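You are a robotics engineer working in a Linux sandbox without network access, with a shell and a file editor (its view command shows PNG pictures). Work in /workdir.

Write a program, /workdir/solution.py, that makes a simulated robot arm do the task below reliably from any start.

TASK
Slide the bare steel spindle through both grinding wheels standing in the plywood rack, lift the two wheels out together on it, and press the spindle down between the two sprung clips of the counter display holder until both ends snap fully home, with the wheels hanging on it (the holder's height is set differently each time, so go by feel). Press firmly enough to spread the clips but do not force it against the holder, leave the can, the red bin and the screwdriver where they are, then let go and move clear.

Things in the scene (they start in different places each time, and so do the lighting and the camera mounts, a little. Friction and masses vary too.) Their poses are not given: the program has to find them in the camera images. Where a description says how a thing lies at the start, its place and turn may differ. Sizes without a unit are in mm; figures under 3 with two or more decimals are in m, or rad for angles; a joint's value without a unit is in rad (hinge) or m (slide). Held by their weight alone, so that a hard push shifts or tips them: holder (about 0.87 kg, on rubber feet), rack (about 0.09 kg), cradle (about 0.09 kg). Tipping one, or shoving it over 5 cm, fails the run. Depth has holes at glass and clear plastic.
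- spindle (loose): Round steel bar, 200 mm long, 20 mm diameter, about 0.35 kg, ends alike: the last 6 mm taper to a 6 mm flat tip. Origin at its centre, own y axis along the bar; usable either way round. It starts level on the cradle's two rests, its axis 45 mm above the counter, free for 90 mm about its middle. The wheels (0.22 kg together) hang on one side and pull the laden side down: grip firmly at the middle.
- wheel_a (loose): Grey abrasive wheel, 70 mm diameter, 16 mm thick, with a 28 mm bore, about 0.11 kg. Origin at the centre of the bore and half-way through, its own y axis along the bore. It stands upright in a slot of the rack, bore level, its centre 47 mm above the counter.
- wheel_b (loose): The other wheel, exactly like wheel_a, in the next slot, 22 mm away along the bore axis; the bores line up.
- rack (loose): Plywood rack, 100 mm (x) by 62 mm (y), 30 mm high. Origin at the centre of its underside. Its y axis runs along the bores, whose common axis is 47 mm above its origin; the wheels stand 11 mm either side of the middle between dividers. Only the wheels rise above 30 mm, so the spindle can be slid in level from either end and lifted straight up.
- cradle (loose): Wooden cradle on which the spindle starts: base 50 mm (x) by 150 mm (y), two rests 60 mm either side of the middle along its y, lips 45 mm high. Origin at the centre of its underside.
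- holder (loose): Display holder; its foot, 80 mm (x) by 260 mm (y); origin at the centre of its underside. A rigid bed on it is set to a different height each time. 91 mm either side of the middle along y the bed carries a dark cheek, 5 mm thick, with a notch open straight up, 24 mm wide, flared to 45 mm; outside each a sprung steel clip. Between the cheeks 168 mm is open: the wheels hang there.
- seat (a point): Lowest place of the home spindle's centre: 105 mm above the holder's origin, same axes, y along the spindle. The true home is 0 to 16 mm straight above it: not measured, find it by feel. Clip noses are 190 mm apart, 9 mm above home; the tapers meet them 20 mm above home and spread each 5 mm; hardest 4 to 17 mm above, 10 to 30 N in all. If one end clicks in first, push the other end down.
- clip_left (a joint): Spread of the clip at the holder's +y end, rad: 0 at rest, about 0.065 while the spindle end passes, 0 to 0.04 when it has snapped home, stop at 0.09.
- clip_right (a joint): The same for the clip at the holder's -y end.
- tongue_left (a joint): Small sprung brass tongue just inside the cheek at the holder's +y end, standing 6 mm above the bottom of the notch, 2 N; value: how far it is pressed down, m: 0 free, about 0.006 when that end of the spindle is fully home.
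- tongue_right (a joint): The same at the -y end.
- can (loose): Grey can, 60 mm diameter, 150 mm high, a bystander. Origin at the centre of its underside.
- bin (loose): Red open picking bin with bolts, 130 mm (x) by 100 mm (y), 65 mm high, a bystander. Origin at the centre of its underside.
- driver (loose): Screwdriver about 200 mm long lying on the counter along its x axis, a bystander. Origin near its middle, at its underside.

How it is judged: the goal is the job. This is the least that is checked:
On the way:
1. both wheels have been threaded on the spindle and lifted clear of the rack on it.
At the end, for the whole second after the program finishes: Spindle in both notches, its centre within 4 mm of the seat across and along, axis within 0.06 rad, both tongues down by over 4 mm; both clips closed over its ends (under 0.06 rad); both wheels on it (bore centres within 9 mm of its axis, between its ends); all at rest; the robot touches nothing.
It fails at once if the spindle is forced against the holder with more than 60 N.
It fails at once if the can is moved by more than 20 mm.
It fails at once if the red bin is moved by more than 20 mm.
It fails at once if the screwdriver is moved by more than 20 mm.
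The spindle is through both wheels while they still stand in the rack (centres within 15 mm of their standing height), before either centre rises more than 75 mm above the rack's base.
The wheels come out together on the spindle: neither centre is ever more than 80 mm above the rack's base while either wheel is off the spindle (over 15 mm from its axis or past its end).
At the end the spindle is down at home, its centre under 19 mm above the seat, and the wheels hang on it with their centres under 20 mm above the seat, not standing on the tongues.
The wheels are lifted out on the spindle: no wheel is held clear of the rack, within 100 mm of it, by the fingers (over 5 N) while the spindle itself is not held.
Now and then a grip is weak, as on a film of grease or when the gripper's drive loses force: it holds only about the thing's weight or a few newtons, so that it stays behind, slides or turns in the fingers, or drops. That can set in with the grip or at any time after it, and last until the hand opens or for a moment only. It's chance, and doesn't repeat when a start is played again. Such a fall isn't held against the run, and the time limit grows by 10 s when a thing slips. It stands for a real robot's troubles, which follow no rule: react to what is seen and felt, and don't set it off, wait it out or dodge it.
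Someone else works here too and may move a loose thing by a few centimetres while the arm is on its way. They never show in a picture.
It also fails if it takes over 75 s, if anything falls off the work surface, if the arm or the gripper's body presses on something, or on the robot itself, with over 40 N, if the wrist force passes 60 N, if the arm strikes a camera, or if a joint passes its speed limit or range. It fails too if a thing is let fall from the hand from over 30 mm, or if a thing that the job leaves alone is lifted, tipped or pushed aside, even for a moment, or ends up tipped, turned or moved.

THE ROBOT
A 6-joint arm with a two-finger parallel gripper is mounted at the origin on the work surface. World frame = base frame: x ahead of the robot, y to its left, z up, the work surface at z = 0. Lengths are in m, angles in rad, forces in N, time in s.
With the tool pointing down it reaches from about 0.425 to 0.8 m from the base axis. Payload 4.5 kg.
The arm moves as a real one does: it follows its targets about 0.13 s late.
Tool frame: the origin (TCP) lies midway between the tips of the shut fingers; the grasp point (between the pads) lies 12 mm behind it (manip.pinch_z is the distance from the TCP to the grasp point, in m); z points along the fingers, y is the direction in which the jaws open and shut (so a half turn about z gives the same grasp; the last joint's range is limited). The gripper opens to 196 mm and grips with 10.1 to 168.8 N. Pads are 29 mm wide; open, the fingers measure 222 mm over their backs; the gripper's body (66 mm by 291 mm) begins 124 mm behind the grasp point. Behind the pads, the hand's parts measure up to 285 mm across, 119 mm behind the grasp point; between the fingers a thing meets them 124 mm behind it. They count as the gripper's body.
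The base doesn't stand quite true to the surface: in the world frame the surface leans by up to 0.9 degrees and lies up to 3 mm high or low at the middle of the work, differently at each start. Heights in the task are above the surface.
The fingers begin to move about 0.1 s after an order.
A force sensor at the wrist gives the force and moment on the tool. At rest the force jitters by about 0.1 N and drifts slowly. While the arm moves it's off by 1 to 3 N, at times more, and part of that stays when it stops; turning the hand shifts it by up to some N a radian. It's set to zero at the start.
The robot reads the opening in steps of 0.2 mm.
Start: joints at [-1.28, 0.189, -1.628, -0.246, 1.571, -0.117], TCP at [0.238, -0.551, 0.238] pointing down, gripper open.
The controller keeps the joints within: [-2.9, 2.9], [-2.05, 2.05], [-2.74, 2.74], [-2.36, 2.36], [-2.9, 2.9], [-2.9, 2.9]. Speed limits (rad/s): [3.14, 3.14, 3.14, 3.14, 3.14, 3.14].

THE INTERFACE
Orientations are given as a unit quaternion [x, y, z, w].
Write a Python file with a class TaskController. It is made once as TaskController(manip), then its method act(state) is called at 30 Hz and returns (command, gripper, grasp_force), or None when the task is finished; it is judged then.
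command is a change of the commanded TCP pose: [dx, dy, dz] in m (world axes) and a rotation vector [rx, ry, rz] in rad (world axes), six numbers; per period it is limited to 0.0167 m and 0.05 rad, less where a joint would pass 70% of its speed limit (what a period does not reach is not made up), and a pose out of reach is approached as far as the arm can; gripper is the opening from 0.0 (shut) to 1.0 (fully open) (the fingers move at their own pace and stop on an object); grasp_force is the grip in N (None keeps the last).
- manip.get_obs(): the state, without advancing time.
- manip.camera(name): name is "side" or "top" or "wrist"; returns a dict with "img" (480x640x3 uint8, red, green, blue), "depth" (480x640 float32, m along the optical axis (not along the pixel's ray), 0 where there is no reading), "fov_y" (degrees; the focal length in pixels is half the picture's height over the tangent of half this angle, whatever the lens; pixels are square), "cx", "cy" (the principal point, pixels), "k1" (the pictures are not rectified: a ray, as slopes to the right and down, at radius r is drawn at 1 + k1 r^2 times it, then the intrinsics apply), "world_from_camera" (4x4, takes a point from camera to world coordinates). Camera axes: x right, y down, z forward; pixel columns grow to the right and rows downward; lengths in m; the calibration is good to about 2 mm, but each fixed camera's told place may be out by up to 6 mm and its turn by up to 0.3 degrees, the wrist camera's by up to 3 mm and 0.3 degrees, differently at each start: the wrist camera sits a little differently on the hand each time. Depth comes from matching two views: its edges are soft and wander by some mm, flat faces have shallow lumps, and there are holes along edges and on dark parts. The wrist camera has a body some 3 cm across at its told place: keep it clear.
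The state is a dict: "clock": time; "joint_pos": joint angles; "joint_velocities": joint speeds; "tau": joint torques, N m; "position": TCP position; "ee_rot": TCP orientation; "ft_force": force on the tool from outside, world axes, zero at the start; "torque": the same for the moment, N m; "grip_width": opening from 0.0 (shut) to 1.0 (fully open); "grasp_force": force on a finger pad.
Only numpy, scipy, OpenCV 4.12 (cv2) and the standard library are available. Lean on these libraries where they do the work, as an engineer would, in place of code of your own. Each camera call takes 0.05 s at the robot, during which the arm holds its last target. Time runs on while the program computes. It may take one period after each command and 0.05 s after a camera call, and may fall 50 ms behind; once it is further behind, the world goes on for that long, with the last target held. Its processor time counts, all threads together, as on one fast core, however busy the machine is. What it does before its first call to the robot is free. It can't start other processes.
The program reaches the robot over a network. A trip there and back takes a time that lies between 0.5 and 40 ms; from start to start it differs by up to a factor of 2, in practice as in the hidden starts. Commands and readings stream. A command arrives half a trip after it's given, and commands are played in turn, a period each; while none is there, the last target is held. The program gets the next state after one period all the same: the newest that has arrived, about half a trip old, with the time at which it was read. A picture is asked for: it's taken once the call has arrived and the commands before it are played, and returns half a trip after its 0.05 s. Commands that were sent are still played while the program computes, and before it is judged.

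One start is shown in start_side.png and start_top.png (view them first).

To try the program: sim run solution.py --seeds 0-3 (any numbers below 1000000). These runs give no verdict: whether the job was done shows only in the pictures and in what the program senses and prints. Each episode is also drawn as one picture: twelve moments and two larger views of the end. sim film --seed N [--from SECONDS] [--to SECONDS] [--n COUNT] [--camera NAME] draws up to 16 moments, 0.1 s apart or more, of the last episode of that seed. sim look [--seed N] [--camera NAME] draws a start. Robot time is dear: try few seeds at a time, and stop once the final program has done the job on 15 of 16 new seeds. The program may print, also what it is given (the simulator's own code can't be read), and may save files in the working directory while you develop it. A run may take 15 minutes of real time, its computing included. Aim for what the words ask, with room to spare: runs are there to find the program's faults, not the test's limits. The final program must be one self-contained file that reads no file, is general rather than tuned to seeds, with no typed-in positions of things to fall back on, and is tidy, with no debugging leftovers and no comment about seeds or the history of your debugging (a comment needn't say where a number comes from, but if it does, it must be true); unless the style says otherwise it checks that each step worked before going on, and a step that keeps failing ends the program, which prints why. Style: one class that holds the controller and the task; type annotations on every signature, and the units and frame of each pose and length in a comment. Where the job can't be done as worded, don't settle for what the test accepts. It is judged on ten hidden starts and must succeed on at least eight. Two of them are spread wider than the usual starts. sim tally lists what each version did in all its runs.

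View /workdir/start_side.png

View /workdir/start_top.png

```bash
cd /workdir; ls -la; sim --help; sim run --help; sim film --help; sim look --help; nproc; python3 -c "import numpy,scipy,cv2;print(numpy.__version__,scipy.__version__,cv2.__version__)"; python3 -c "import matplotlib"
```

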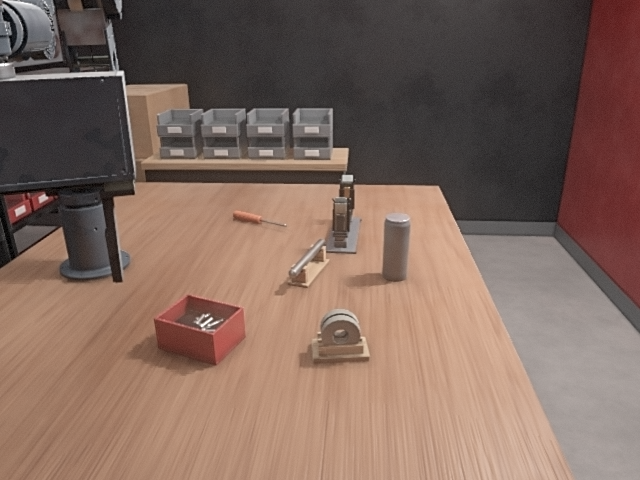

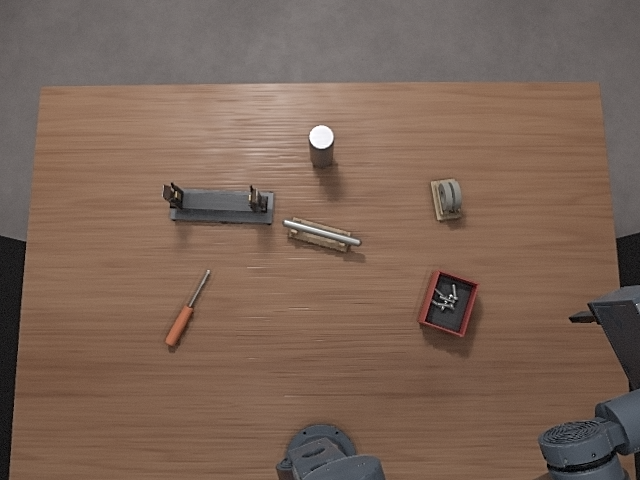

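```text
total 776
drwxr-xr-x  3 agent agent   4096 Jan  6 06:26 .
drwxr-xr-x 23 root  root    4096 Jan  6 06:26 ..
drwxr-xr-x  2 agent agent   4096 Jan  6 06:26 pics
-rw-r--r--  1 agent agent 401037 Jan  1  1970 start_side.png
-rw-r--r--  1 agent agent 379148 Jan  1  1970 start_top.png
usage: sim [-h] {run,look,film,tally} ...

positional arguments:
  {run,look,film,tally}

options:
  -h, --help            show this help message and exit
usage: sim run [-h] [--seeds SEEDS] [--film] program

positional arguments:
  program

options:
  -h, --help     show this help message and exit
  --seeds SEEDS
  --film
usage: sim film [-h] [--seed SEED] [--from START] [--to STOP] [--n N]
                [--camera CAMERA]

options:
  -h, --help       show this help message and exit
  --seed SEED
  --from START
  --to STOP
  --n N
  --camera CAMERA
usage: sim look [-h] [--seed SEED] [--camera CAMERA]

options:
  -h, --help       show this help message and exit
  --seed SEED
  --camera CAMERA
4
2.3.5 1.16.1 4.12.0
Traceback (most recent call last):
  File "<string>", line 1, in <module>
    import matplotlib
ModuleNotFoundError: No module named 'matplotlib'
```

```bash
cd /workdir; for s in 0 1 2 3 4 5 6 7 8 9 10 11; do sim look --seed $s --camera top; done; sim look --seed 0 --camera wrist; ls pics; sim tally
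```

```text
picture: /workdir/pics/look_1.png
picture: /workdir/pics/look_2.png
picture: /workdir/pics/look_3.png
picture: /workdir/pics/look_4.png
picture: /workdir/pics/look_5.png
picture: /workdir/pics/look_6.png
picture: /workdir/pics/look_7.png
picture: /workdir/pics/look_8.png
picture: /workdir/pics/look_9.png
picture: /workdir/pics/look_10.png
picture: /workdir/pics/look_11.png
picture: /workdir/pics/look_12.png
picture: /workdir/pics/look_13.png
look_1.png
look_10.png
look_11.png
look_12.png
look_13.png
look_2.png
look_3.png
look_4.png
look_5.png
look_6.png
look_7.png
look_8.png
look_9.png
no runs yet
```

```bash
cd /workdir; python3 -c "
import cv2,numpy as np
im=[cv2.imread(f'pics/look_{i}.png') for i in range(1,13)]
print(im[0].shape)
cv2.imwrite('m.png',np.vstack([np.hstack(im[i*3:i*3+3]) for i in range(4)]))"
```

View /workdir/m.png

View /workdir/pics/look_13.png

```text
(480, 640, 3)
```

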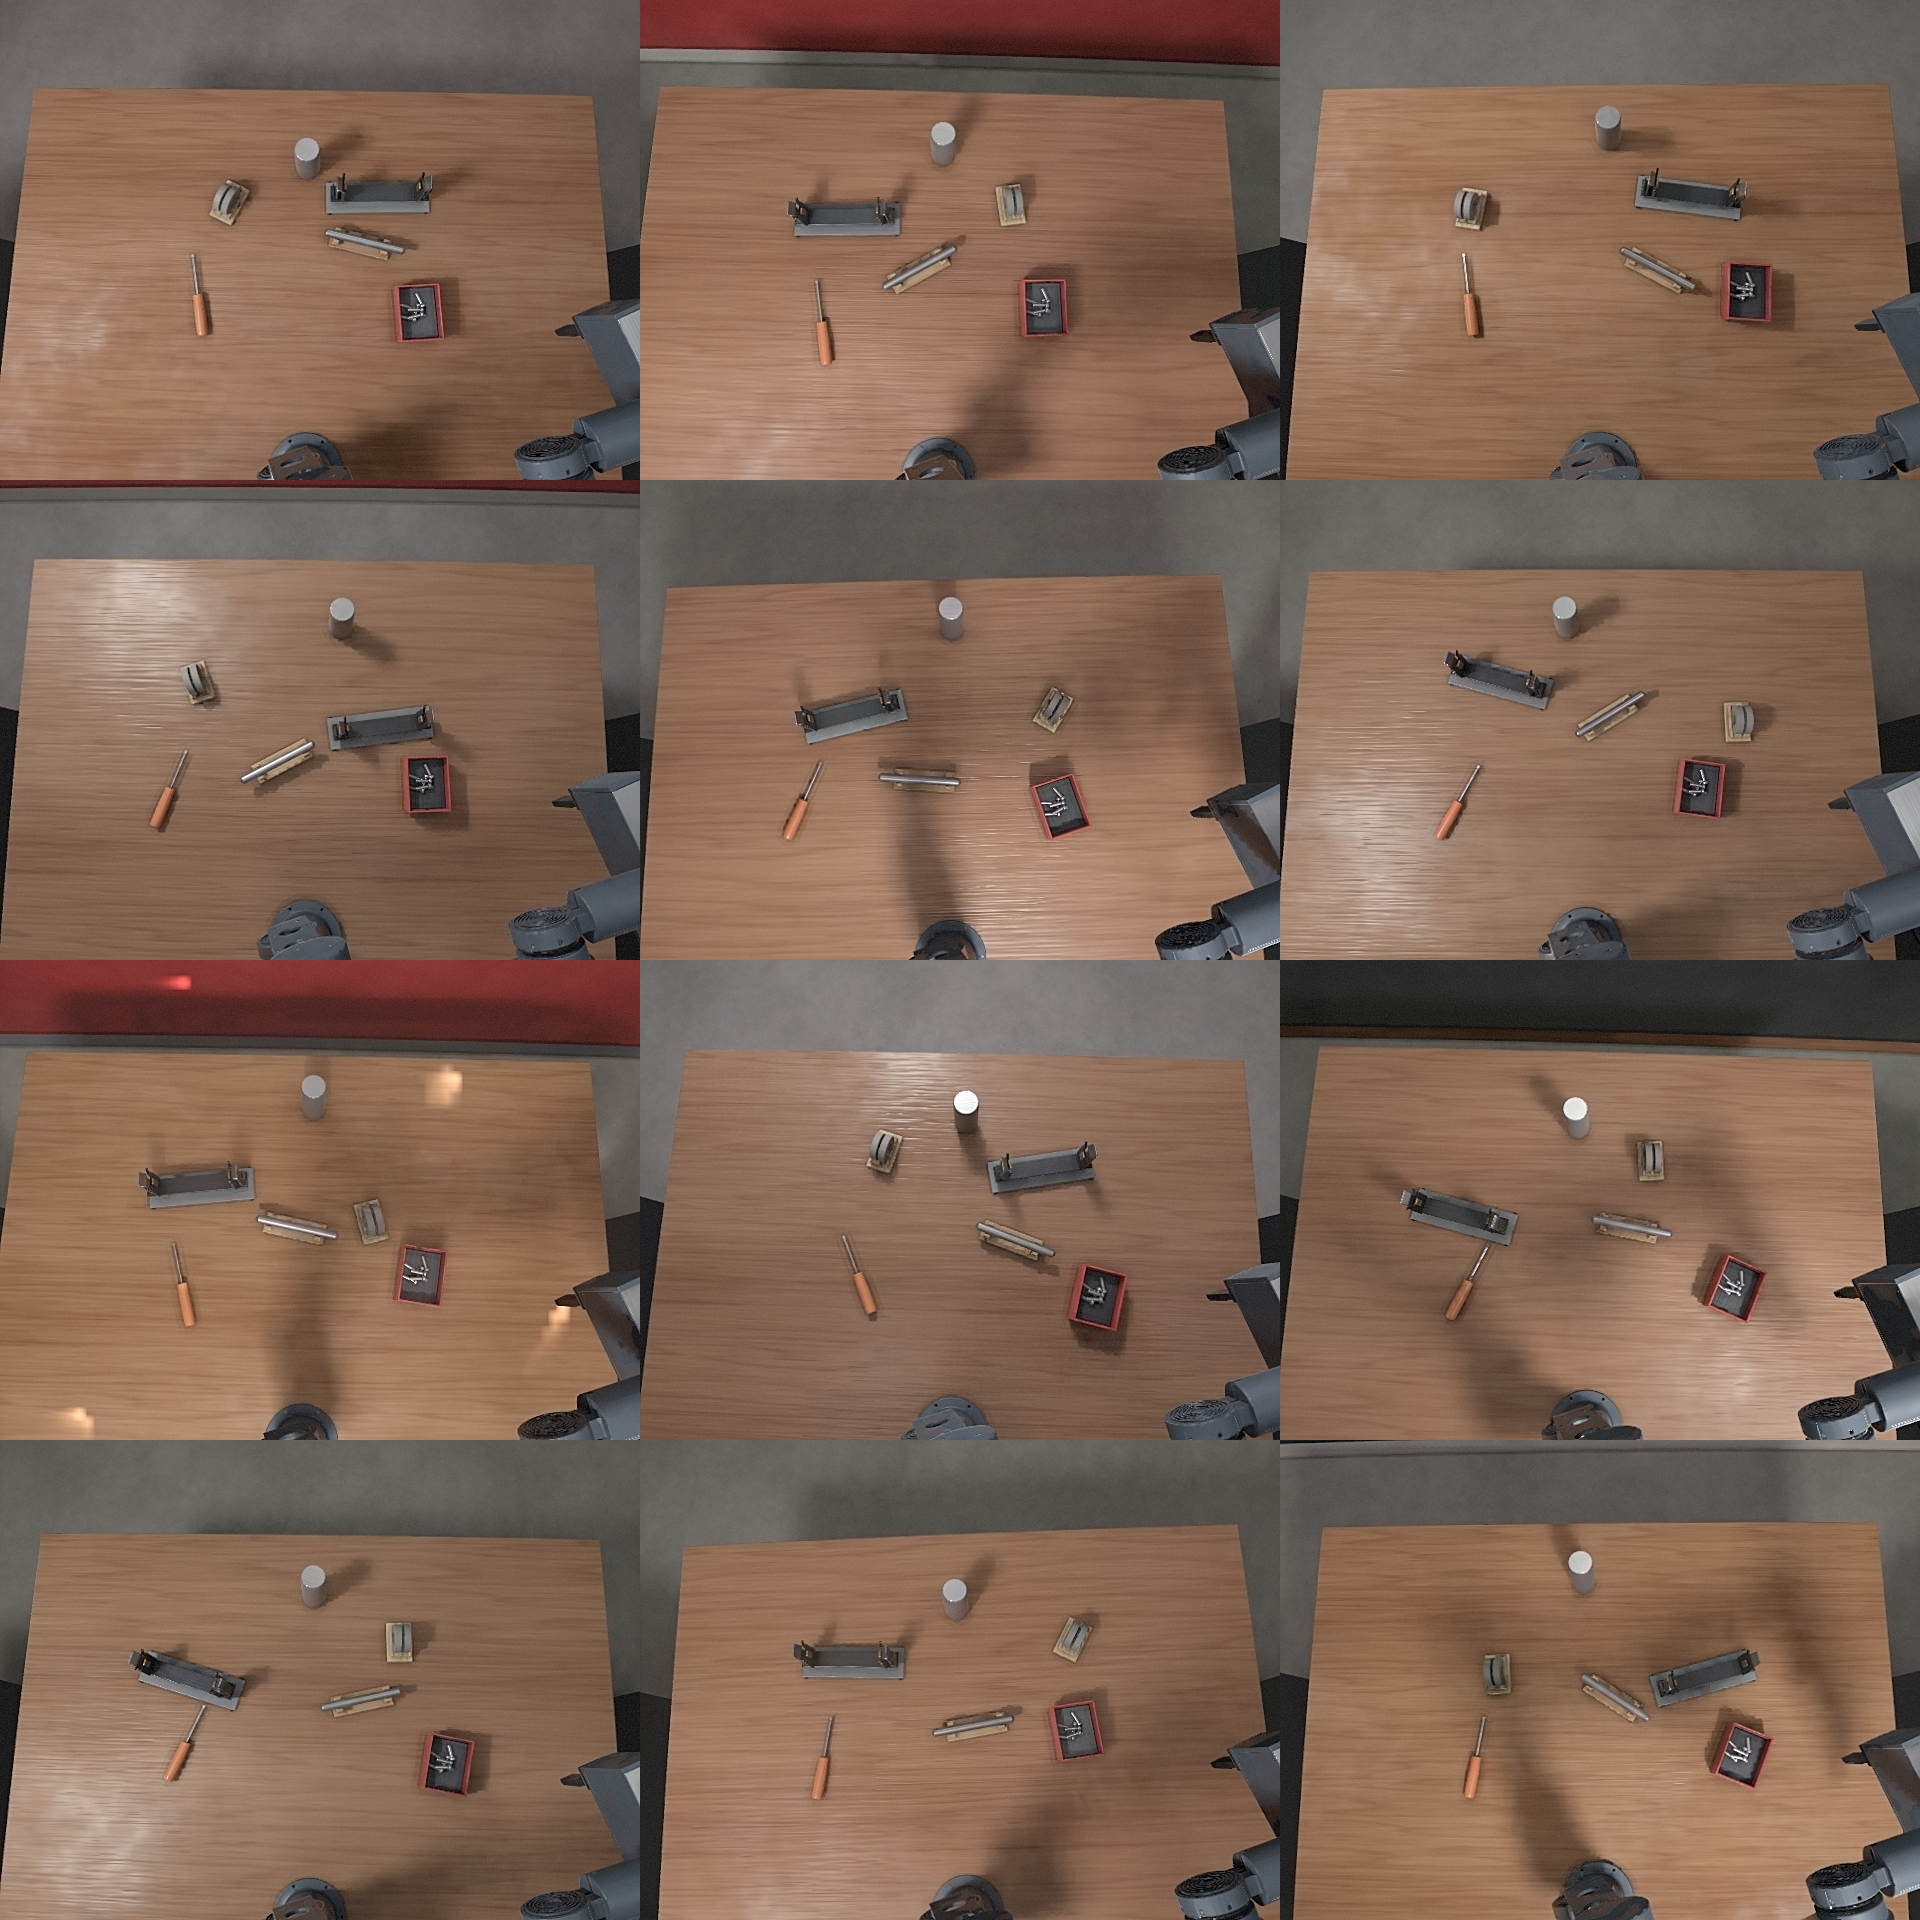

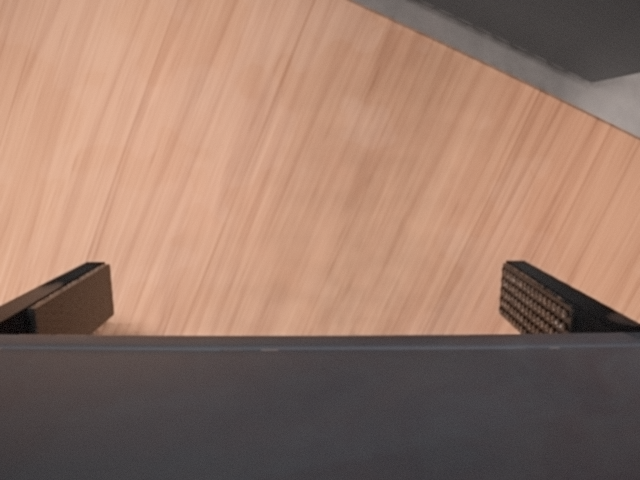

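```bash
cd /workdir; mkdir -p data; cat > p0.py <<'E'
import numpy as np, pickle, time, os
class TaskController:
    def __init__(s,m):
        s.m=m; print([a for a in dir(m) if not a.startswith('_')], m.pinch_z)
    def act(s,st):
        print(st)
        d={n:s.m.camera(n) for n in ('top','side','wrist')}
        for n in d: print(n,{k:v for k,v in d[n].items() if k not in('img','depth')})
        d['st']=st
        i=0
        while os.path.exists(f'data/s{i}.pkl'): i+=1
        pickle.dump(d,open(f'data/s{i}.pkl','wb'))
        return None
E
sim run p0.py --seeds 0; ls data pics
```

```text
seed 0: ran (1.48 s)
  peaks (forces smoothed over 0.04 s; joint_speed as a share of its limit): {'wrist_N': 0.03, 'joint_speed': 0.0}
  printed:
    ['MotionError', 'camera', 'get_obs', 'pinch_z'] 0.0115
    {'clock': 0.0, 'joint_pos': array([-1.28002851,  0.18886504, -1.62871725, -0.24560927,  1.5708034 ,
           -0.11707766]), 'joint_velocities': array([ 0.00093704, -0.00126749, -0.00235714, -0.00084724, -0.00211134,
           -0.00012054]), 'tau': array([-1.29182548e-01, -4.25789179e+01,  2.92993020e+01, -8.23470533e+00,
           -2.61288845e-02,  1.53401118e-03]), 'position': array([ 0.23783864, -0.55039955,  0.23798551]), 'ee_rot': array([ 8.35653026e-01, -5.49257384e-01, -4.48266684e-04, -3.81079250e-04]), 'ft_force': array([0., 0., 0.]), 'torque': array([-4.92791875e-05, -6.93373912e-04,  4.19429090e-04]), 'grasp_force': 0.0, 'grip_width': 1.0002137404580151}
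    top {'fov_y': 51.4824477122582, 'cx': 319.767519314473, 'cy': 234.66846116128463, 'k1': -0.03558811261177786, 'world_from_camera': array([[ 0.01093287, -0.98590312,  0.16695959,  0.35019606],
           [-0.99990979, -0.00947614,  0.00951922, -0.03748955],
           [-0.00780289, -0.1670486 , -0.98591779,  1.23635303],
           [ 0.        ,  0.        ,  0.        ,  1.        ]])}
    side {'fov_y': 50.43763800874259, 'cx': 312.20171892441147, 'cy': 235.61233674887848, 'k1': -0.05788086256837328, 'world_from_camera': array([[ 0.9959322 ,  0.02178383, -0.08743289,  0.64626784],
           [ 0.08921389, -0.37457782,  0.92289346, -1.09052501],
           [-0.01264627, -0.92693955, -0.37499753,  0.52834253],
           [ 0.        ,  0.        ,  0.        ,  1.        ]])}
    wrist {'fov_y': 51.03619976188878, 'cx': 316.5555739653554, 'cy': 241.38509159835252, 'k1': -0.04945862565750304, 'world_from_camera': array([[-9.18336054e-01, -3.87804860e-01, -7.91598554e-02,
             2.60557025e-01],
           [-3.95801564e-01,  8.99721983e-01,  1.83960527e-01,
            -6.18830412e-01],
           [-1.18924509e-04,  2.00269179e-01, -9.79740905e-01,
             4.83174636e-01],
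           [ 0.00000000e+00,  0.00000000e+00,  0.00000000e+00,
             1.00000000e+00]])}
1 run
data:
s0.pkl

pics:
look_1.png
look_10.png
look_11.png
look_12.png
look_13.png
look_2.png
look_3.png
look_4.png
look_5.png
look_6.png
look_7.png
look_8.png
look_9.png
```

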